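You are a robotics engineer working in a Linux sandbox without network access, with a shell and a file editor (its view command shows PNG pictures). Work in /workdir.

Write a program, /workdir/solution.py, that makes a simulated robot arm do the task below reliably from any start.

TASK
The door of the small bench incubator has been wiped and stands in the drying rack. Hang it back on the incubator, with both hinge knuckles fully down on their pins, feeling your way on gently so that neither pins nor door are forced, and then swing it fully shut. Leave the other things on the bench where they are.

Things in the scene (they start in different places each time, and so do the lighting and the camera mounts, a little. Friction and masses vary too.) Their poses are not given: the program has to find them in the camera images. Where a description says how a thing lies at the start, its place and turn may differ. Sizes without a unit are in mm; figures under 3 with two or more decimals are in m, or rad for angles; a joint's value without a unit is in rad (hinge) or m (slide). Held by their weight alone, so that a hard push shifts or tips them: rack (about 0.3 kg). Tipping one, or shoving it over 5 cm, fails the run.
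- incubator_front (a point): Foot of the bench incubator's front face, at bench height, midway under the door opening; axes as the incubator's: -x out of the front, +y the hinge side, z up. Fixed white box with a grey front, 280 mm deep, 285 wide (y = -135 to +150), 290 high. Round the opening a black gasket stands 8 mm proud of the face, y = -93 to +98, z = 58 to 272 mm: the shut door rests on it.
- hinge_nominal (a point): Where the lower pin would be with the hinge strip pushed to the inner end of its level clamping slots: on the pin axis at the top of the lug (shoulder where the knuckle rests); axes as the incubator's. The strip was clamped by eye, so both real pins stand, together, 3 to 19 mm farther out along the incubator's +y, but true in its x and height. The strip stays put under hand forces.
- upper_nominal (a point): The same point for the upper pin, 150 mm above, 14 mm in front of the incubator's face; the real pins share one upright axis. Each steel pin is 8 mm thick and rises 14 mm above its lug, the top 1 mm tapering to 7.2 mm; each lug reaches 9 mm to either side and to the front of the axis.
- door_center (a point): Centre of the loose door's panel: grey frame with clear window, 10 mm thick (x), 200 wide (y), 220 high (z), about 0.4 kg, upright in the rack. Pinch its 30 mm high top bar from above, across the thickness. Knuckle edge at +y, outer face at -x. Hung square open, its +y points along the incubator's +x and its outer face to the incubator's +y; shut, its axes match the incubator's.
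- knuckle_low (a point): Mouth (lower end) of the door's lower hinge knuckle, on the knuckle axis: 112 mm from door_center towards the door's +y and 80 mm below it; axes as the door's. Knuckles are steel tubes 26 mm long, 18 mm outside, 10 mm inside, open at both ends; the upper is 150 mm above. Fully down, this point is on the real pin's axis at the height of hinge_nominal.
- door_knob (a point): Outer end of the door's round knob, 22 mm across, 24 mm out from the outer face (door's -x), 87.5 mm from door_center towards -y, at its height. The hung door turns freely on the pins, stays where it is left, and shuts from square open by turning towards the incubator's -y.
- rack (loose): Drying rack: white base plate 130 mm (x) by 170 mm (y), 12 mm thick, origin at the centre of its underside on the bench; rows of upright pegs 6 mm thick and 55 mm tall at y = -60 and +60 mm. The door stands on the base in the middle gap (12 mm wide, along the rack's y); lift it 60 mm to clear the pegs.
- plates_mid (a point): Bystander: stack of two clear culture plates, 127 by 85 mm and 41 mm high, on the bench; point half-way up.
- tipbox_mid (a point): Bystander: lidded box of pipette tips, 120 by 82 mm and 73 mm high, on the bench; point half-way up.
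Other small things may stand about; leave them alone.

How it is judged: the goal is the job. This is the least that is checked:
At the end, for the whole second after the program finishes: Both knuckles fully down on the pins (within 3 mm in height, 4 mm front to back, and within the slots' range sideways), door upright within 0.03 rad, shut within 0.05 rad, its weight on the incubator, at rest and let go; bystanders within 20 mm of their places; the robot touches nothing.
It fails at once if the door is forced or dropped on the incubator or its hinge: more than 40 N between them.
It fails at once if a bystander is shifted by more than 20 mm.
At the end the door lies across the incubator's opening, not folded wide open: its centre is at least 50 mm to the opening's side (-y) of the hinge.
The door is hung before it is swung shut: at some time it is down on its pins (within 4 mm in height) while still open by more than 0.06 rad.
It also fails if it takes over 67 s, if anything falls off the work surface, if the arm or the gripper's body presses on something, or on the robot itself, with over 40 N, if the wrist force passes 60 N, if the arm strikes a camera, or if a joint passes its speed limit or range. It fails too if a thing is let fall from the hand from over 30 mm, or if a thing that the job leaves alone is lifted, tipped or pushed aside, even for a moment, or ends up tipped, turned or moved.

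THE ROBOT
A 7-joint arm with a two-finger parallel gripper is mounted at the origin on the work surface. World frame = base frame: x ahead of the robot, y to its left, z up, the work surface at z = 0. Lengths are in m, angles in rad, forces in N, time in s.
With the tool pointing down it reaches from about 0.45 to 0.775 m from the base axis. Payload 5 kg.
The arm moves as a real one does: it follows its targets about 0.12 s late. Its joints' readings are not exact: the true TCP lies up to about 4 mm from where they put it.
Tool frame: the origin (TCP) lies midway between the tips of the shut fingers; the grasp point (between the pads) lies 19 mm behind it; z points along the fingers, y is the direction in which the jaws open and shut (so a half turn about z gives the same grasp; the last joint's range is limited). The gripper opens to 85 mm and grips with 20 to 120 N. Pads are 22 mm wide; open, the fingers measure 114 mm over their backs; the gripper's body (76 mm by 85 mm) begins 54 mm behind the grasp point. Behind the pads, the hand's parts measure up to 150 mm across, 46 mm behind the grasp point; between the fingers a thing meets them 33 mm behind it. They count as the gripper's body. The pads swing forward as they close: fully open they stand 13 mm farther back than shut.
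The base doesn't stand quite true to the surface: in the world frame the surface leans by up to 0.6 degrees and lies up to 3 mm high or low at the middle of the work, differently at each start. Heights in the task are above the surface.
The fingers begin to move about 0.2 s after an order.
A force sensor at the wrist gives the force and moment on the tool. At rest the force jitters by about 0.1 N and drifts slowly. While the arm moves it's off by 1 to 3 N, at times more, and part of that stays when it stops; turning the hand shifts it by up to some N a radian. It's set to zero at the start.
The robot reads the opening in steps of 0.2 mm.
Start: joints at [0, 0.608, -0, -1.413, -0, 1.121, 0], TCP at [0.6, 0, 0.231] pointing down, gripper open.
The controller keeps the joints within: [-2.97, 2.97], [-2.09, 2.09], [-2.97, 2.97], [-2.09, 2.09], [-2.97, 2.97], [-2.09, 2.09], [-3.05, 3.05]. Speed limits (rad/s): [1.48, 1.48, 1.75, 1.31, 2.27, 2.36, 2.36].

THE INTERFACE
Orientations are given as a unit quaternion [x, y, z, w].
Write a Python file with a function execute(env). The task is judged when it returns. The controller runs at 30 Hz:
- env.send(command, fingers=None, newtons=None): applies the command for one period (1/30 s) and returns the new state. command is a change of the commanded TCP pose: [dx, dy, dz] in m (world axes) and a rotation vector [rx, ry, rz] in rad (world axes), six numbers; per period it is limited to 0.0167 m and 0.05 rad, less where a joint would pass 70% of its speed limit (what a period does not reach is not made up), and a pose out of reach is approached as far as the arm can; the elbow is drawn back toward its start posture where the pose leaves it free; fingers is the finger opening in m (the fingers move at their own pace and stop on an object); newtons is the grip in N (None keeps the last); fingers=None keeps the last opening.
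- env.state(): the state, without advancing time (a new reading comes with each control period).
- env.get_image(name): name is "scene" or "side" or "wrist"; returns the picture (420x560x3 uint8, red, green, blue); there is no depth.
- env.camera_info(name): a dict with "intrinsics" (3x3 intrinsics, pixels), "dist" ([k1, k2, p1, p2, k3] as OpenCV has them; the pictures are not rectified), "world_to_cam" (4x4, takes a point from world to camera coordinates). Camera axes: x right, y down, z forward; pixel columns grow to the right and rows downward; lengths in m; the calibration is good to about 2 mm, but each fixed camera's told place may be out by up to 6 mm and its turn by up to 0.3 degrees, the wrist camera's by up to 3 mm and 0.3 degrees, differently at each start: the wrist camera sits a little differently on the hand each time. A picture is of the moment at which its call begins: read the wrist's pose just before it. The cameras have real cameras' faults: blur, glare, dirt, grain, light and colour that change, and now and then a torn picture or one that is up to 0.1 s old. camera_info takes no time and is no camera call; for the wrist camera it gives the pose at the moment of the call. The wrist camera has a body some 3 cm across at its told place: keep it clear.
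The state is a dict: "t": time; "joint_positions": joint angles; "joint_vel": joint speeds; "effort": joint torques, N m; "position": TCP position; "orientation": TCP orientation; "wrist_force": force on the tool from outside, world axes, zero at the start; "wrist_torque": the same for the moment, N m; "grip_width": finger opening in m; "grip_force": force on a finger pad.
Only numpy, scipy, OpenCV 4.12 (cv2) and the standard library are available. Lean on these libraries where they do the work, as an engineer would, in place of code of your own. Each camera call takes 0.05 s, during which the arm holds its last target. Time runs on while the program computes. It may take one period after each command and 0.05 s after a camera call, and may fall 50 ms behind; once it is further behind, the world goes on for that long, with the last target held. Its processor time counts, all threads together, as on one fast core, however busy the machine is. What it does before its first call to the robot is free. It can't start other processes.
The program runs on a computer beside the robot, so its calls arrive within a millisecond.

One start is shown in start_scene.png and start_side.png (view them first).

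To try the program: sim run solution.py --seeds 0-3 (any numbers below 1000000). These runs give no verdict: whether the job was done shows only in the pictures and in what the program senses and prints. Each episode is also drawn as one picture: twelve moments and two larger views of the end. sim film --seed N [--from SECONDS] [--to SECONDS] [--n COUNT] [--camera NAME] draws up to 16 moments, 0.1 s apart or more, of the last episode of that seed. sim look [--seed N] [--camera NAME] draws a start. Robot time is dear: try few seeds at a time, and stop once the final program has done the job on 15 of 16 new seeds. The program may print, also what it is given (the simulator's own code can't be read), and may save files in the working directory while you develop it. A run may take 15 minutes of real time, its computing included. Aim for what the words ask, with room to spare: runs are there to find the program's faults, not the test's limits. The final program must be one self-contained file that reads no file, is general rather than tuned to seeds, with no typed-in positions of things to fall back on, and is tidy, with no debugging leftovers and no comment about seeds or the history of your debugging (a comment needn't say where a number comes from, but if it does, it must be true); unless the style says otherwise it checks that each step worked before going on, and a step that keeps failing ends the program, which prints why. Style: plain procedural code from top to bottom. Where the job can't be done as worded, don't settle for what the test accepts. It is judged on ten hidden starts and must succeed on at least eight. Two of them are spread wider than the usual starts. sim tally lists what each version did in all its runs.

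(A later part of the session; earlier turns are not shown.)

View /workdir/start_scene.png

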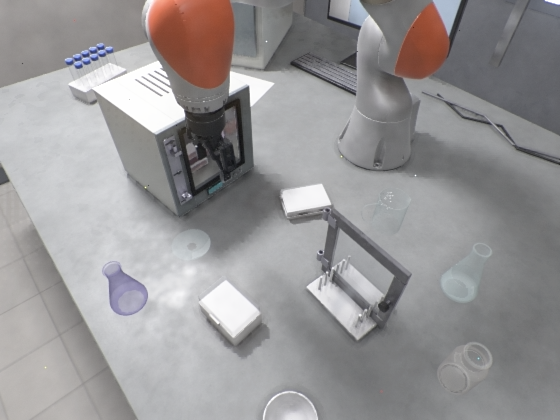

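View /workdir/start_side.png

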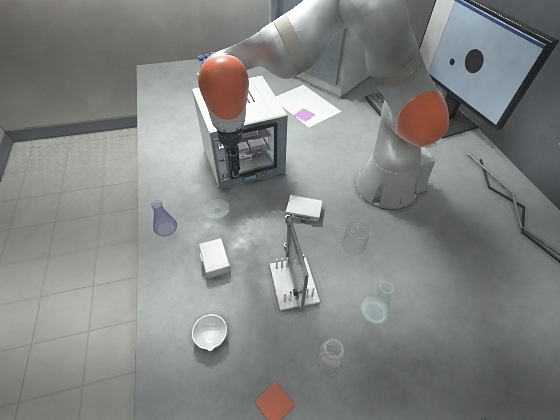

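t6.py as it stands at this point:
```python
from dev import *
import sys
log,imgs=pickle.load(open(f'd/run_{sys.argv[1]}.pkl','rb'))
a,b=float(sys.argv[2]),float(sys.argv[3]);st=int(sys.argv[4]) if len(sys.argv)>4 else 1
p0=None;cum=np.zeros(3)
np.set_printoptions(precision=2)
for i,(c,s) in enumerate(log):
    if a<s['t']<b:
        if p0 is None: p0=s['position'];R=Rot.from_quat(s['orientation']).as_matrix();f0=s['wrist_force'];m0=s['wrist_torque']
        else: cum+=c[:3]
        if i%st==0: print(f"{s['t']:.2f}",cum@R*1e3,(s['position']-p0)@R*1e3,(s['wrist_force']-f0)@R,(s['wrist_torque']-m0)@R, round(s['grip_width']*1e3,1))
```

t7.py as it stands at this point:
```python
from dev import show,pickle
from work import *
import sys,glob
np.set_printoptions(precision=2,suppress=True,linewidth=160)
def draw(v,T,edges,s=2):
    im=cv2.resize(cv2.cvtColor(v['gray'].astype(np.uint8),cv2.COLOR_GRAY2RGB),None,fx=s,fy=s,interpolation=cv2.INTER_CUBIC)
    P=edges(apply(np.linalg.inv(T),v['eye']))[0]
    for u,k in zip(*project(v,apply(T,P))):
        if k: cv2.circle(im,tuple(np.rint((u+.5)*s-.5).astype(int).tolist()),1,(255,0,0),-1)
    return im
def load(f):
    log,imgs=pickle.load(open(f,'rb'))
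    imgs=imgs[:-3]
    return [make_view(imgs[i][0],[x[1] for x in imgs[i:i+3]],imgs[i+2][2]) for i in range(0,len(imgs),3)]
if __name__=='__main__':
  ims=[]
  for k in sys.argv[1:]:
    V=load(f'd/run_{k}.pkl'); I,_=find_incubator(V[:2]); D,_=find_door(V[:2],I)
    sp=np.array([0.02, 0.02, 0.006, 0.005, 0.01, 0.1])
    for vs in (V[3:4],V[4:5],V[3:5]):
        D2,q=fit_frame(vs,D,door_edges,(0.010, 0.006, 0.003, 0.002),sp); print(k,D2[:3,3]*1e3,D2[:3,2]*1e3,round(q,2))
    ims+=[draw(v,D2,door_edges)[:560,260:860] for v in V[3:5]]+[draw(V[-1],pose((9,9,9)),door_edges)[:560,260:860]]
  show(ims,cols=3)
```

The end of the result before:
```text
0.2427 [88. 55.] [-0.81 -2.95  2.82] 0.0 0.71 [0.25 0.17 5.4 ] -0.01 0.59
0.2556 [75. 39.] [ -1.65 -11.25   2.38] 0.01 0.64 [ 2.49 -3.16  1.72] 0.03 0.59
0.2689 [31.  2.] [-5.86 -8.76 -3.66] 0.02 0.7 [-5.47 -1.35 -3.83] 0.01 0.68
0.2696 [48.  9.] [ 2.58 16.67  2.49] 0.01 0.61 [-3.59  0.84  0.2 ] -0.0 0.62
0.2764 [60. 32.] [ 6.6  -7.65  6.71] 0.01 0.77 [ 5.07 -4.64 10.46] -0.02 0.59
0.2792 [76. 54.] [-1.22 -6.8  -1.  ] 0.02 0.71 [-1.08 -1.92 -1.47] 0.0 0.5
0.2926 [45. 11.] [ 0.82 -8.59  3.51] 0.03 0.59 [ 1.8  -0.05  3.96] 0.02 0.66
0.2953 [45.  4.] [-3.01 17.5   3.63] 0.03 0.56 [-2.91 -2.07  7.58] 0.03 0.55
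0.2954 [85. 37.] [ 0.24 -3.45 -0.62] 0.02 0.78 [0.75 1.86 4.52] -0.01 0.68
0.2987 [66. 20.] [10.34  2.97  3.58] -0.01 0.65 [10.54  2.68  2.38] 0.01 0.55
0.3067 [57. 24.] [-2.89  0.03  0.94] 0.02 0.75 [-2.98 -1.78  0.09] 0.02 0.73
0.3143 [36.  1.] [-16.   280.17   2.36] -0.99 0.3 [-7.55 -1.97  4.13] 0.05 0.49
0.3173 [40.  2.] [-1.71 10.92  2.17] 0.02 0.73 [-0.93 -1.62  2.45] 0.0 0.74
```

```bash
cd /workdir; sim run solution.py --seeds 100-107; sim run solution.py --seeds 108-115
```

```text
seed 100: ran (45.13 s, 1.33 s of it while the program computed)
  peaks (forces smoothed over 0.04 s; joint_speed as a share of its limit): {'wrist_N': 7.04, 'joint_speed': 0.7}
  printed:
    The knuckles rest -0.2 mm from where the camera put the lugs.
    The door's knob shows it 0.002 rad open.
    The door is hung and shut.
seed 101: ran (45.44 s, 1.38 s of it while the program computed)
  peaks (forces smoothed over 0.04 s; joint_speed as a share of its limit): {'wrist_N': 5.54, 'joint_speed': 0.7}
  printed:
    The knuckles rest -1.3 mm from where the camera put the lugs.
    The door's knob shows it -0.002 rad open.
    The door is hung and shut.
seed 102: ran (30.34 s, 1.32 s of it while the program computed)
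  peaks (forces smoothed over 0.04 s; joint_speed as a share of its limit): {'wrist_N': 14.4, 'joint_speed': 0.7}
  printed:
    Stopped: the hand or the door ran into something.
seed 103: ran (43.87 s, 1.23 s of it while the program computed)
  peaks (forces smoothed over 0.04 s; joint_speed as a share of its limit): {'wrist_N': 7.65, 'joint_speed': 0.7}
  printed:
    The knuckles rest +0.0 mm from where the camera put the lugs.
    The door's knob shows it 0.002 rad open.
    The door is hung and shut.
seed 104: ran (45.13 s, 1.3 s of it while the program computed)
  peaks (forces smoothed over 0.04 s; joint_speed as a share of its limit): {'wrist_N': 7.82, 'joint_speed': 0.7}
  printed:
    The knuckles rest -1.5 mm from where the camera put the lugs.
    The door's knob shows it -0.002 rad open.
    The door is hung and shut.
seed 105: ran (44.33 s, 1.59 s of it while the program computed)
  peaks (forces smoothed over 0.04 s; joint_speed as a share of its limit): {'wrist_N': 8.07, 'joint_speed': 0.7}
  printed:
    The knuckles rest -2.0 mm from where the camera put the lugs.
    The door's knob shows it 0.006 rad open.
    The door is hung and shut.
seed 106: ran (47.2 s, 1.97 s of it while the program computed)
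  peaks (forces smoothed over 0.04 s; joint_speed as a share of its limit): {'wrist_N': 5.87, 'joint_speed': 0.7}
  printed:
    The knuckles rest -1.8 mm from where the camera put the lugs.
    The door's knob shows it -0.002 rad open.
    The door is hung and shut.
seed 107: ran (45.2 s, 1.77 s of it while the program computed)
  peaks (forces smoothed over 0.04 s; joint_speed as a share of its limit): {'wrist_N': 8.27, 'joint_speed': 0.7}
  printed:
    The knuckles rest -1.8 mm from where the camera put the lugs.
    The door's knob shows it 0.010 rad open.
    The door is hung and shut.
seed 100 drawn, picture: /workdir/pics/film_39_100.png
seed 101 drawn, picture: /workdir/pics/film_39_101.png
seed 102 drawn, picture: /workdir/pics/film_39_102.png
seed 103 drawn, picture: /workdir/pics/film_39_103.png
seed 104 drawn, picture: /workdir/pics/film_39_104.png
seed 105 drawn, picture: /workdir/pics/film_39_105.png
seed 106 drawn, picture: /workdir/pics/film_39_106.png
seed 107 drawn, picture: /workdir/pics/film_39_107.png
8 run
seed 108: ran (45.47 s, 1.57 s of it while the program computed)
  peaks (forces smoothed over 0.04 s; joint_speed as a share of its limit): {'wrist_N': 6.25, 'joint_speed': 0.7}
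  printed:
    The knuckles rest -0.5 mm from where the camera put the lugs.
    The door's knob shows it -0.006 rad open.
    The door is hung and shut.
seed 109: ran (43.55 s, 1.48 s of it while the program computed)
  peaks (forces smoothed over 0.04 s; joint_speed as a share of its limit): {'wrist_N': 6.35, 'joint_speed': 0.7}
  printed:
    The knuckles rest -3.4 mm from where the camera put the lugs.
    The door's knob shows it -0.006 rad open.
    The door is hung and shut.
seed 110: ran (27.38 s, 1.57 s of it while the program computed)
  peaks (forces smoothed over 0.04 s; joint_speed as a share of its limit): {'wrist_N': 6.51, 'joint_speed': 0.7}
  printed:
    The knuckle passed over the pin; trying lower.
    The knuckle passed over the pin; trying lower.
    Stopped: there is no pin where the camera put it.
seed 111: ran (44.48 s, 1.82 s of it while the program computed)
  peaks (forces smoothed over 0.04 s; joint_speed as a share of its limit): {'wrist_N': 5.71, 'joint_speed': 0.7}
  printed:
    The knuckles rest -0.8 mm from where the camera put the lugs.
    The door's knob shows it 0.006 rad open.
    The door is hung and shut.
seed 112: ran (45.22 s, 1.55 s of it while the program computed)
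  peaks (forces smoothed over 0.04 s; joint_speed as a share of its limit): {'wrist_N': 7.25, 'joint_speed': 0.7}
  printed:
    The knuckles rest -1.2 mm from where the camera put the lugs.
    The door's knob shows it -0.002 rad open.
    The door is hung and shut.
seed 113: ran (45.3 s, 2.67 s of it while the program computed)
  peaks (forces smoothed over 0.04 s; joint_speed as a share of its limit): {'wrist_N': 7.85, 'joint_speed': 0.7}
  printed:
    The knuckles rest -2.9 mm from where the camera put the lugs.
    The door's knob shows it -0.002 rad open.
    The door is hung and shut.
seed 114: ran (43.58 s, 1.27 s of it while the program computed)
  peaks (forces smoothed over 0.04 s; joint_speed as a share of its limit): {'wrist_N': 9.08, 'joint_speed': 0.7}
  printed:
    The knuckles rest +0.0 mm from where the camera put the lugs.
    The door's knob shows it 0.010 rad open.
    The door is hung and shut.
seed 115: ran (45.76 s, 1.69 s of it while the program computed)
  peaks (forces smoothed over 0.04 s; joint_speed as a share of its limit): {'wrist_N': 7.65, 'joint_speed': 0.7}
  printed:
    The knuckles rest -2.4 mm from where the camera put the lugs.
    The door's knob shows it 0.026 rad open.
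    The door is hung and shut.
seed 108 drawn, picture: /workdir/pics/film_47_108.png
seed 109 drawn, picture: /workdir/pics/film_47_109.png
seed 110 drawn, picture: /workdir/pics/film_47_110.png
seed 111 drawn, picture: /workdir/pics/film_47_111.png
seed 112 drawn, picture: /workdir/pics/film_47_112.png
seed 113 drawn, picture: /workdir/pics/film_47_113.png
seed 114 drawn, picture: /workdir/pics/film_47_114.png
seed 115 drawn, picture: /workdir/pics/film_47_115.png
8 run
```

```bash
cd /workdir; for s in 102 110 115; do sim run devrun.py --seeds $s & done; wait
```

```text
seed 102: ran (30.48 s, 1.38 s of it while the program computed)
  peaks (forces smoothed over 0.04 s; joint_speed as a share of its limit): {'wrist_N': 14.4, 'joint_speed': 0.7}
  printed:
    survey 0.7578125 0.7630208333333334
    incubator [0.9323 0.1354 0.1866] [ 0.5144 -0.155  -0.0062] [ 0.0031 -0.0013  1.    ] [-0.0032 -0.01   -0.0082]
    door 0.53 [0.4165 0.3265 0.117 ] [ 0.0027 -0.0002  1.    ] [-0.0007 -0.0014 -0.0082]
    ends 1.4911594 -1.8346807733229655
    grip 0.008579999999999999 [-1.5393 -0.7836  7.0738 -0.2731  0.527  -0.0506]
    weight 3.8361917060267796
      rise [0.027  0.1267 0.201  0.2631 0.3497] -0.86
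      rise [0.0154 0.017  0.0123 0.1844 0.3358] -0.36
      rise [0.0143 0.0304 0.1206 0.231  0.3373] -0.53
      rise [0.0881 0.1693 0.2376 0.2859 0.3449] -1.02
    pins 28.2 [4.3497 0.4185 4.4169 0.8591]
    Stopped: the hand or the door ran into something.
    log 0.2611
seed 102 drawn, picture: /workdir/pics/film_49_102.png
1 run
seed 110: ran (45.14 s, 1.36 s of it while the program computed)
  peaks (forces smoothed over 0.04 s; joint_speed as a share of its limit): {'wrist_N': 6.83, 'joint_speed': 0.7}
  printed:
    survey 0.5208333333333334 0.7109375
    incubator [0.974  0.1164 0.2349] [ 0.5367 -0.1572 -0.0008] [-0.0021  0.0043  1.    ] [-0.0022 -0.0108 -0.0039]
    door 0.55 [0.517  0.2964 0.1212] [-0.004   0.0017  1.    ] [-0.0039 -0.003  -0.0058]
    ends 0.98737097 -2.2130979055114226
    grip 0.008424 [-0.6765 -0.7704  5.852  -0.1605  0.2419  0.0187]
    weight 5.348493658251033
      rise [0.0101 0.02   0.1383 0.2483 0.3672] -0.56
      rise [0.019  0.0097 0.0059 0.0571 0.5087] -0.16
      rise [0.0104 0.014  0.1867 0.292  0.4095] -0.59
      rise [0.0038 0.0344 0.1893 0.2425 0.3152] -0.87
    pins 26.6 [ 0.885   0.2737  1.4188 -0.0858]
    seat 31.3 -0.2878173489975766
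    The knuckles rest -0.3 mm from where the camera put the lugs.
    shut 43.5 -3.8488538174592866 -0.009999999999999998
    The door's knob shows it -0.010 rad open.
    The door is hung and shut.
    log 0.2786
seed 115: ran (45.65 s, 1.47 s of it while the program computed)
  peaks (forces smoothed over 0.04 s; joint_speed as a share of its limit): {'wrist_N': 7.66, 'joint_speed': 0.7}
  printed:
    survey 0.8645833333333334 0.7239583333333334
    incubator [0.974  0.1144 0.1358] [ 0.5155 -0.1539 -0.0032] [0.0018 0.005  1.    ] [-0.0023  0.0046 -0.0012]
    door 0.56 [0.3541 0.3991 0.1167] [ 0.0121 -0.0007  0.9999] [-0.0065  0.0087 -0.0043]
    ends -1.5322275 0.625257465659856
    grip 0.008579999999999999 [-0.3247 -1.4246  6.5101 -0.267   0.119   0.0841]
    weight 4.127765226788266
      rise [0.0111 0.0231 0.1337 0.261  0.3809] -0.55
      rise [0.0176 0.0038 0.0199 0.0069 0.336 ] -0.19
      rise [0.0222 0.0144 0.1104 0.2529 0.3752] -0.47
      rise [0.0206 0.0452 0.1868 0.2583 0.3465] -0.76
    pins 27.7 [-5.1313 -1.499  -4.1157 -0.585 ]
    seat 32.6 -2.4233859516451517
    The knuckles rest -2.4 mm from where the camera put the lugs.
    shut 44.0 3.0513442206214627 0.026000000000000002
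    The door's knob shows it 0.026 rad open.
    The door is hung and shut.
    log 0.2614
seed 110 drawn, picture: /workdir/pics/film_50_110.png
1 run
seed 115 drawn, picture: /workdir/pics/film_48_115.png
1 run
```

```bash
cd /workdir; python3 t6.py 0.2611 20.8 23.8 4| cut -c1-110; echo; python3 t6.py 0.2611 28.2 31 2 | cut -c1-110
cat > t12.py <<'E'
from t7 import *
ims=[]
for k in sys.argv[1:]:
    f=f'd/run_{k}.pkl';V=load(f); I,qi=find_incubator(V[:2]); D,qd=find_door(V[:2],I)
    I2,q=close_fit(V[2:3],I,gasket_edges,(0.02, 0.02, 0.01, 0.005, 0.005, 0.1))
    D2,q2=close_fit(V[3:5],D,door_edges,(0.02, 0.02, 0.01, 0.005, 0.01, 0.1))
    print(qi,q,q2,(np.linalg.inv(I2)@I)[:3,3]*1e3,find_slots(V[2],I2))
    last=pickle.load(open(f,'rb'))[1][-3][1]
    ims+=[draw(V[2],I2,gasket_edges)[:560,300:780]]+[draw(v,D2,door_edges)[:560,300:780] for v in V[3:5]]+[cv2.resize(last,None,fx=2,fy=2)[:560,300:780]]
show(ims,cols=4)
E
python3 t12.py 0.2611 0.2786 0.2614
```

View /workdir/d/a.png

View /workdir/pics/film_47_110.png

```text
20.83 [0. 0. 0.] [0. 0. 0.] [0. 0. 0.] [0. 0. 0.] 8.6
20.97 [0.8  0.   0.02] [0.8  0.   0.02] [-0.13 -0.18 -0.24] [0.   0.03 0.01] 8.6
21.10 [1.6  0.   0.04] [1.6  0.01 0.05] [-0.27 -0.5  -0.3 ] [0.01 0.02 0.01] 8.6
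21.23 [2.4  0.   0.06] [2.4  0.   0.06] [ 0.22 -0.08 -0.34] [0.01 0.02 0.  ] 8.6
21.37 [3.2  0.   0.09] [ 3.19 -0.01  0.09] [-0.18 -0.52 -0.1 ] [ 0.08 -0.08 -0.01] 8.6
21.50 [3.23 0.   0.09] [ 3.91 -0.06  0.08] [-0.84 -0.87 -0.08] [ 0.25 -0.29 -0.06] 8.6
21.63 [2.48 0.   0.07] [ 3.7  -0.06  0.08] [-0.18 -1.12 -0.4 ] [ 0.19 -0.11 -0.03] 8.6
21.77 [1.73 0.   0.05] [2.89 0.   0.07] [ 0.01 -0.36  0.07] [0.02 0.02 0.  ] 8.6
21.90 [ 2.87  0.   -2.91] [ 2.5   0.04 -0.55] [-0.8  -0.3   0.34] [ 0.    0.01 -0.01] 8.6
22.03 [ 4.    0.   -5.87] [ 3.77  0.03 -3.72] [ 0.21 -0.1   0.52] [0.01 0.1  0.02] 8.6
22.17 [ 4.    0.   -5.87] [ 4.72 -0.03 -5.58] [ 0.43 -0.4  -0.3 ] [0.01 0.14 0.02] 8.6
22.30 [ 4.    0.   -5.87] [ 4.7  -0.01 -5.82] [ 0.32 -0.39 -0.16] [-0.01  0.14  0.01] 8.6
22.43 [ 4.    0.   -5.87] [ 4.65  0.   -5.84] [ 0.33 -0.55 -0.04] [0.   0.13 0.01] 8.6
22.57 [ 4.6   0.   -5.85] [ 4.75  0.   -5.84] [ 0.03 -0.63 -0.18] [0.   0.12 0.02] 8.6
22.70 [ 5.4   0.   -5.83] [ 5.42  0.   -5.83] [-0.1  -0.43  0.2 ] [-0.    0.14  0.02] 8.6
22.83 [ 6.2   0.   -5.81] [ 6.2  -0.   -5.81] [ 0.07  0.04 -0.07] [0.01 0.13 0.  ] 8.6
22.97 [ 7.    0.   -5.79] [ 7.   -0.   -5.79] [-0.03 -0.4  -0.13] [0.   0.14 0.01] 8.6
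23.10 [ 7.8   0.   -5.77] [ 7.79 -0.   -5.76] [-0.77 -0.83  0.08] [ 0.11 -0.01 -0.04] 8.6
23.23 [ 7.22  0.   -5.78] [ 8.09 -0.09 -5.79] [-0.9  -1.35 -0.2 ] [ 0.27 -0.06 -0.11] 8.6
23.37 [ 6.18  0.   -5.81] [ 7.54 -0.02 -5.78] [-0.01 -0.35 -0.35] [0.01 0.14 0.  ] 8.6
23.50 [ 5.45  0.   -5.38] [ 6.78 -0.02 -5.77] [ 0.4  -0.43 -0.75] [0.01 0.15 0.  ] 8.6
23.63 [ 3.25  0.   -3.48] [ 5.61 -0.01 -4.83] [0.23 0.16 0.07] [0.   0.13 0.01] 8.6
23.77 [ 2.97 -1.48 -3.04] [ 3.75 -0.07 -3.39] [-0.42  0.9   0.26] [-0.04  0.05  0.01] 8.6

28.23 [0. 0. 0.] [0. 0. 0.] [0. 0. 0.] [0. 0. 0.] 8.6
28.30 [ 0.33  0.41 -0.  ] [0.09 0.04 0.08] [0.25 0.09 0.58] [-0.01 -0.    0.  ] 8.6
28.37 [ 0.66  0.81 -0.  ] [0.32 0.24 0.07] [0.21 0.14 0.57] [-0.04 -0.01  0.01] 8.6
28.43 [ 0.81  0.99 -0.  ] [0.61 0.59 0.02] [-0.07  0.56 -0.  ] [-0.05  0.01 -0.01] 8.6
28.50 [ 0.81  1.04 -1.9 ] [ 0.83  0.88 -0.15] [0.43 0.38 0.27] [-0.06  0.02 -0.  ] 8.6
28.57 [ 0.8   1.16 -6.26] [ 0.91  1.11 -1.35] [0.14 0.68 1.08] [-0.1   0.01 -0.  ] 8.6
28.63 [  0.8    1.29 -11.11] [ 0.93  1.2  -4.38] [-0.21  0.68  0.42] [-0.07  0.01  0.  ] 8.6
28.70 [  0.8    1.38 -14.48] [ 0.95  1.25 -8.5 ] [ 0.05  0.33 -0.73] [-0.08 -0.   -0.01] 8.6
28.77 [  0.8    1.84 -14.99] [  0.94   1.27 -12.15] [ 0.17  0.27 -0.86] [-0.06  0.02  0.  ] 8.6
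28.83 [  0.8    4.84 -14.91] [  0.94   1.74 -14.02] [ 0.14 -0.92 -0.15] [ 0.02  0.01 -0.01] 8.6
28.90 [  0.8    9.39 -14.79] [  0.93   3.74 -14.56] [ 1.36 -1.06  0.03] [ 0.08 -0.04 -0.06] 8.6
28.97 [  0.8   13.93 -14.67] [  0.72   6.94 -14.77] [-3.78 -8.64  0.15] [ 1.69 -1.2  -0.87] 8.6
29.03 [  0.44   8.92 -14.57] [  0.15  10.41 -14.96] [ -8.53 -10.97  -0.47] [ 2.5  -1.96 -1.61] 8.6
0.7578125 0.9322916666666666 0.5380577427821522 [-10.19   2.57   8.19] (np.float64(0.13537500000000002), np.float64(0.1866359611352285))
Traceback (most recent call last):
  File "/workdir/t12.py", line 9, in <module>
    ims+=[draw(V[2],I2,gasket_edges)[:560,300:780]]+[draw(v,D2,door_edges)[:560,300:780] for v in V[3:5]]+[cv2.resize(last,None,fx=2,fy=2)[:560,300:780]]
          ~~~~^^^^^^^^^^^^^^^^^^^^^^
  File "/workdir/t7.py", line 8, in draw
    for u,k in zip(*project(v,apply(T,P))):
                              ~~~~~^^^^^
  File "/workdir/work.py", line 85, in apply
    return np.asarray(points) @ T[:3, :3].T + T[:3, 3]
           ~~~~~~~~~~^^^^^^^^
ValueError: setting an array element with a sequence. The requested array has an inhomogeneous shape after 1 dimensions. The detected shape was (4,) + inhomogeneous part.
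```

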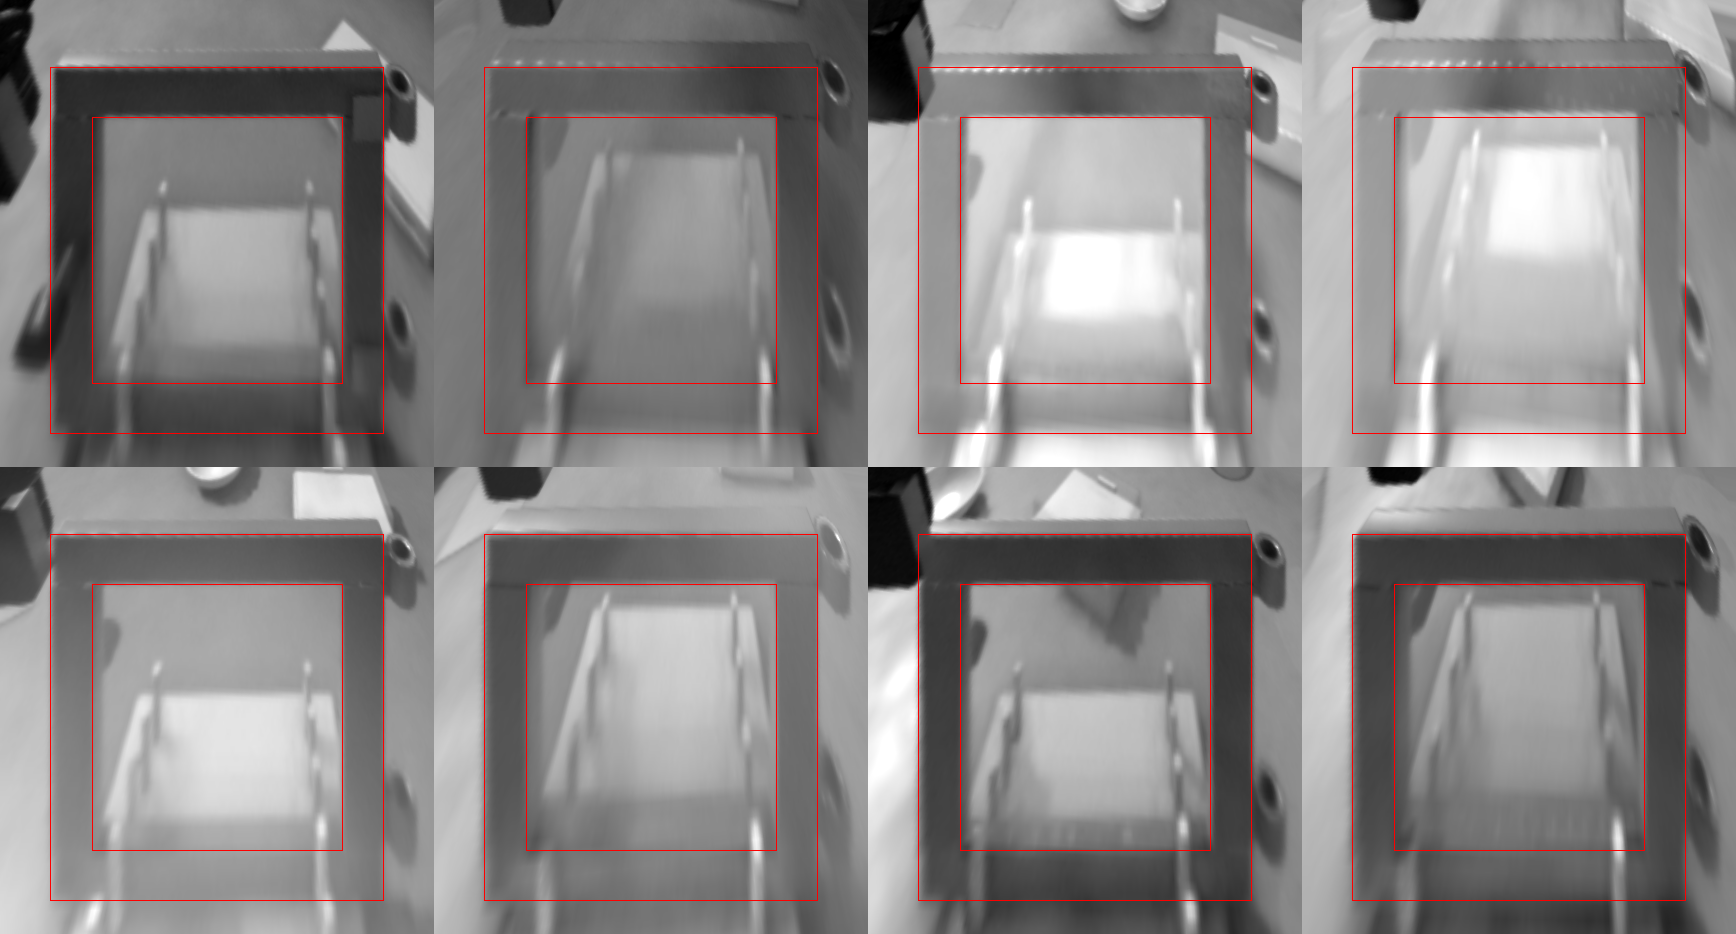

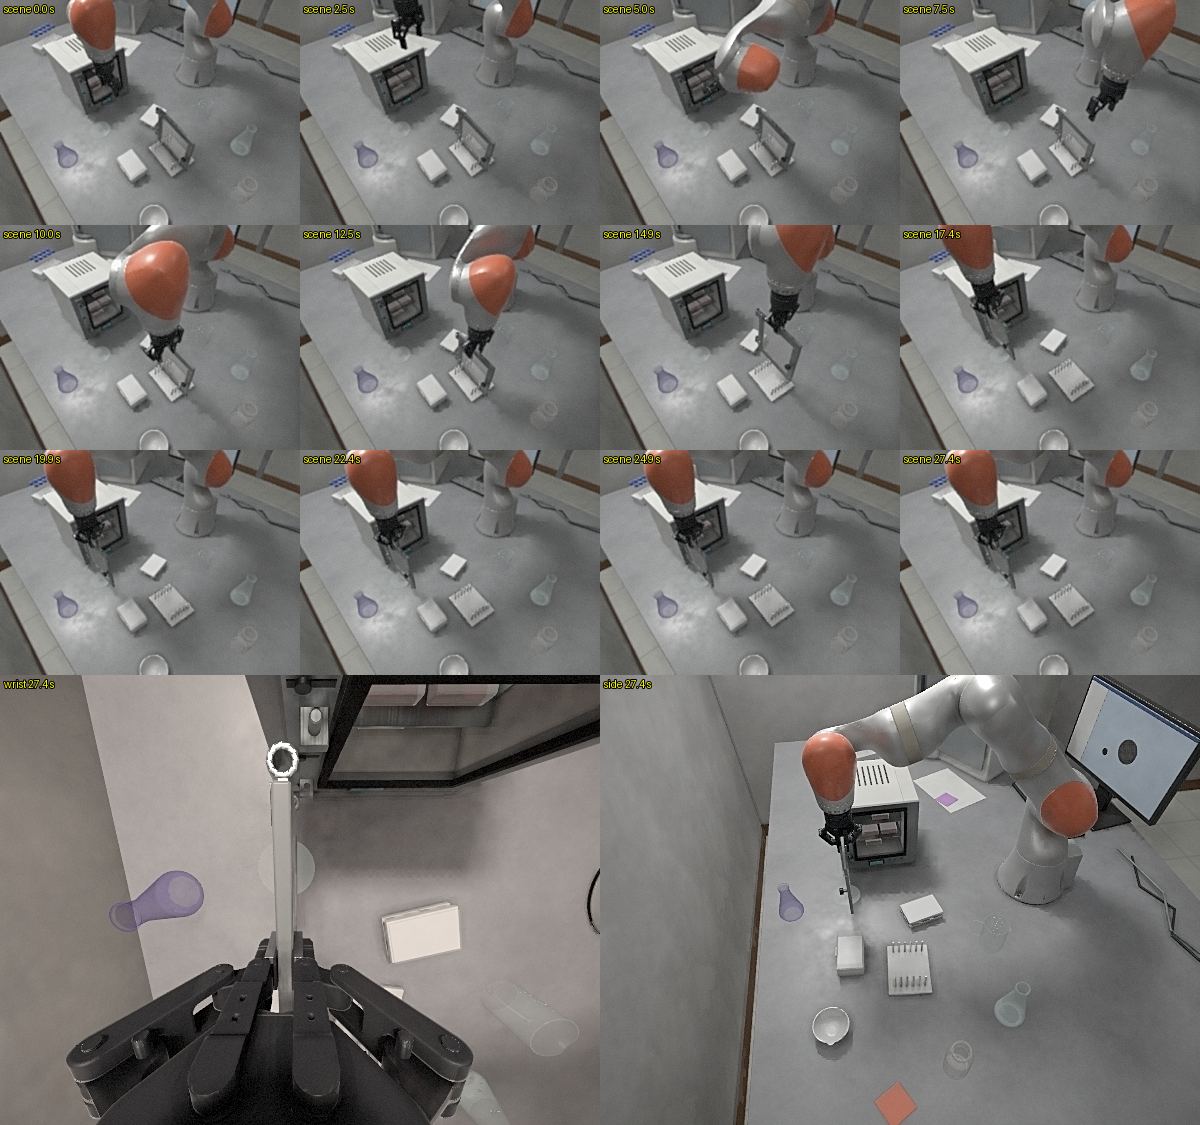

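```bash
cd /workdir; sed -i "s/P=edges(apply(np.linalg.inv(T),v\['eye'\]))\[0\]/P=np.vstack([np.linspace(e[0],e[1],20) for e in edges(apply(np.linalg.inv(T),v['eye']))])/" t7.py
cat > t13.py <<'E'
from t7 import *
ims=[];data=[]
for f in sorted(glob.glob('d/run_*')):
    V=load(f); I,qi=find_incubator(V[:2])
    I2,q=close_fit(V[2:3],I,gasket_edges,(0.02, 0.02, 0.01, 0.005, 0.005, 0.1))
    data.append((f[6:12],V[:3],I2))
    y,c=find_slots(V[2],I2)
    Yy,Zz=np.meshgrid(np.arange(165,85,-.4)/1e3,np.arange(275,140,-.4)/1e3)
    im=sample(V[2]['gray'],project(V[2],apply(I2,np.stack([Yy*0+STRIP_X,Yy,Zz],-1)))[0])
    im=cv2.cvtColor(np.clip(im*110/np.median(im),0,255).astype(np.uint8),cv2.COLOR_GRAY2RGB)
    for s in (-12.5,12.5):
        u=round((165-y*1e3+s)/.4); cv2.line(im,(u,0),(u,25),(255,0,0))
    cv2.putText(im,f'{f[6:12]} {y*1e3:.1f} {c:.2f}',(2,200),0,.55,(255,255,0)); ims.append(im)
pickle.dump(data,open('d/slots.pkl','wb'))
show(ims,cols=8,s=1.15)
E
python3 t13.py
```

View /workdir/d/a.png

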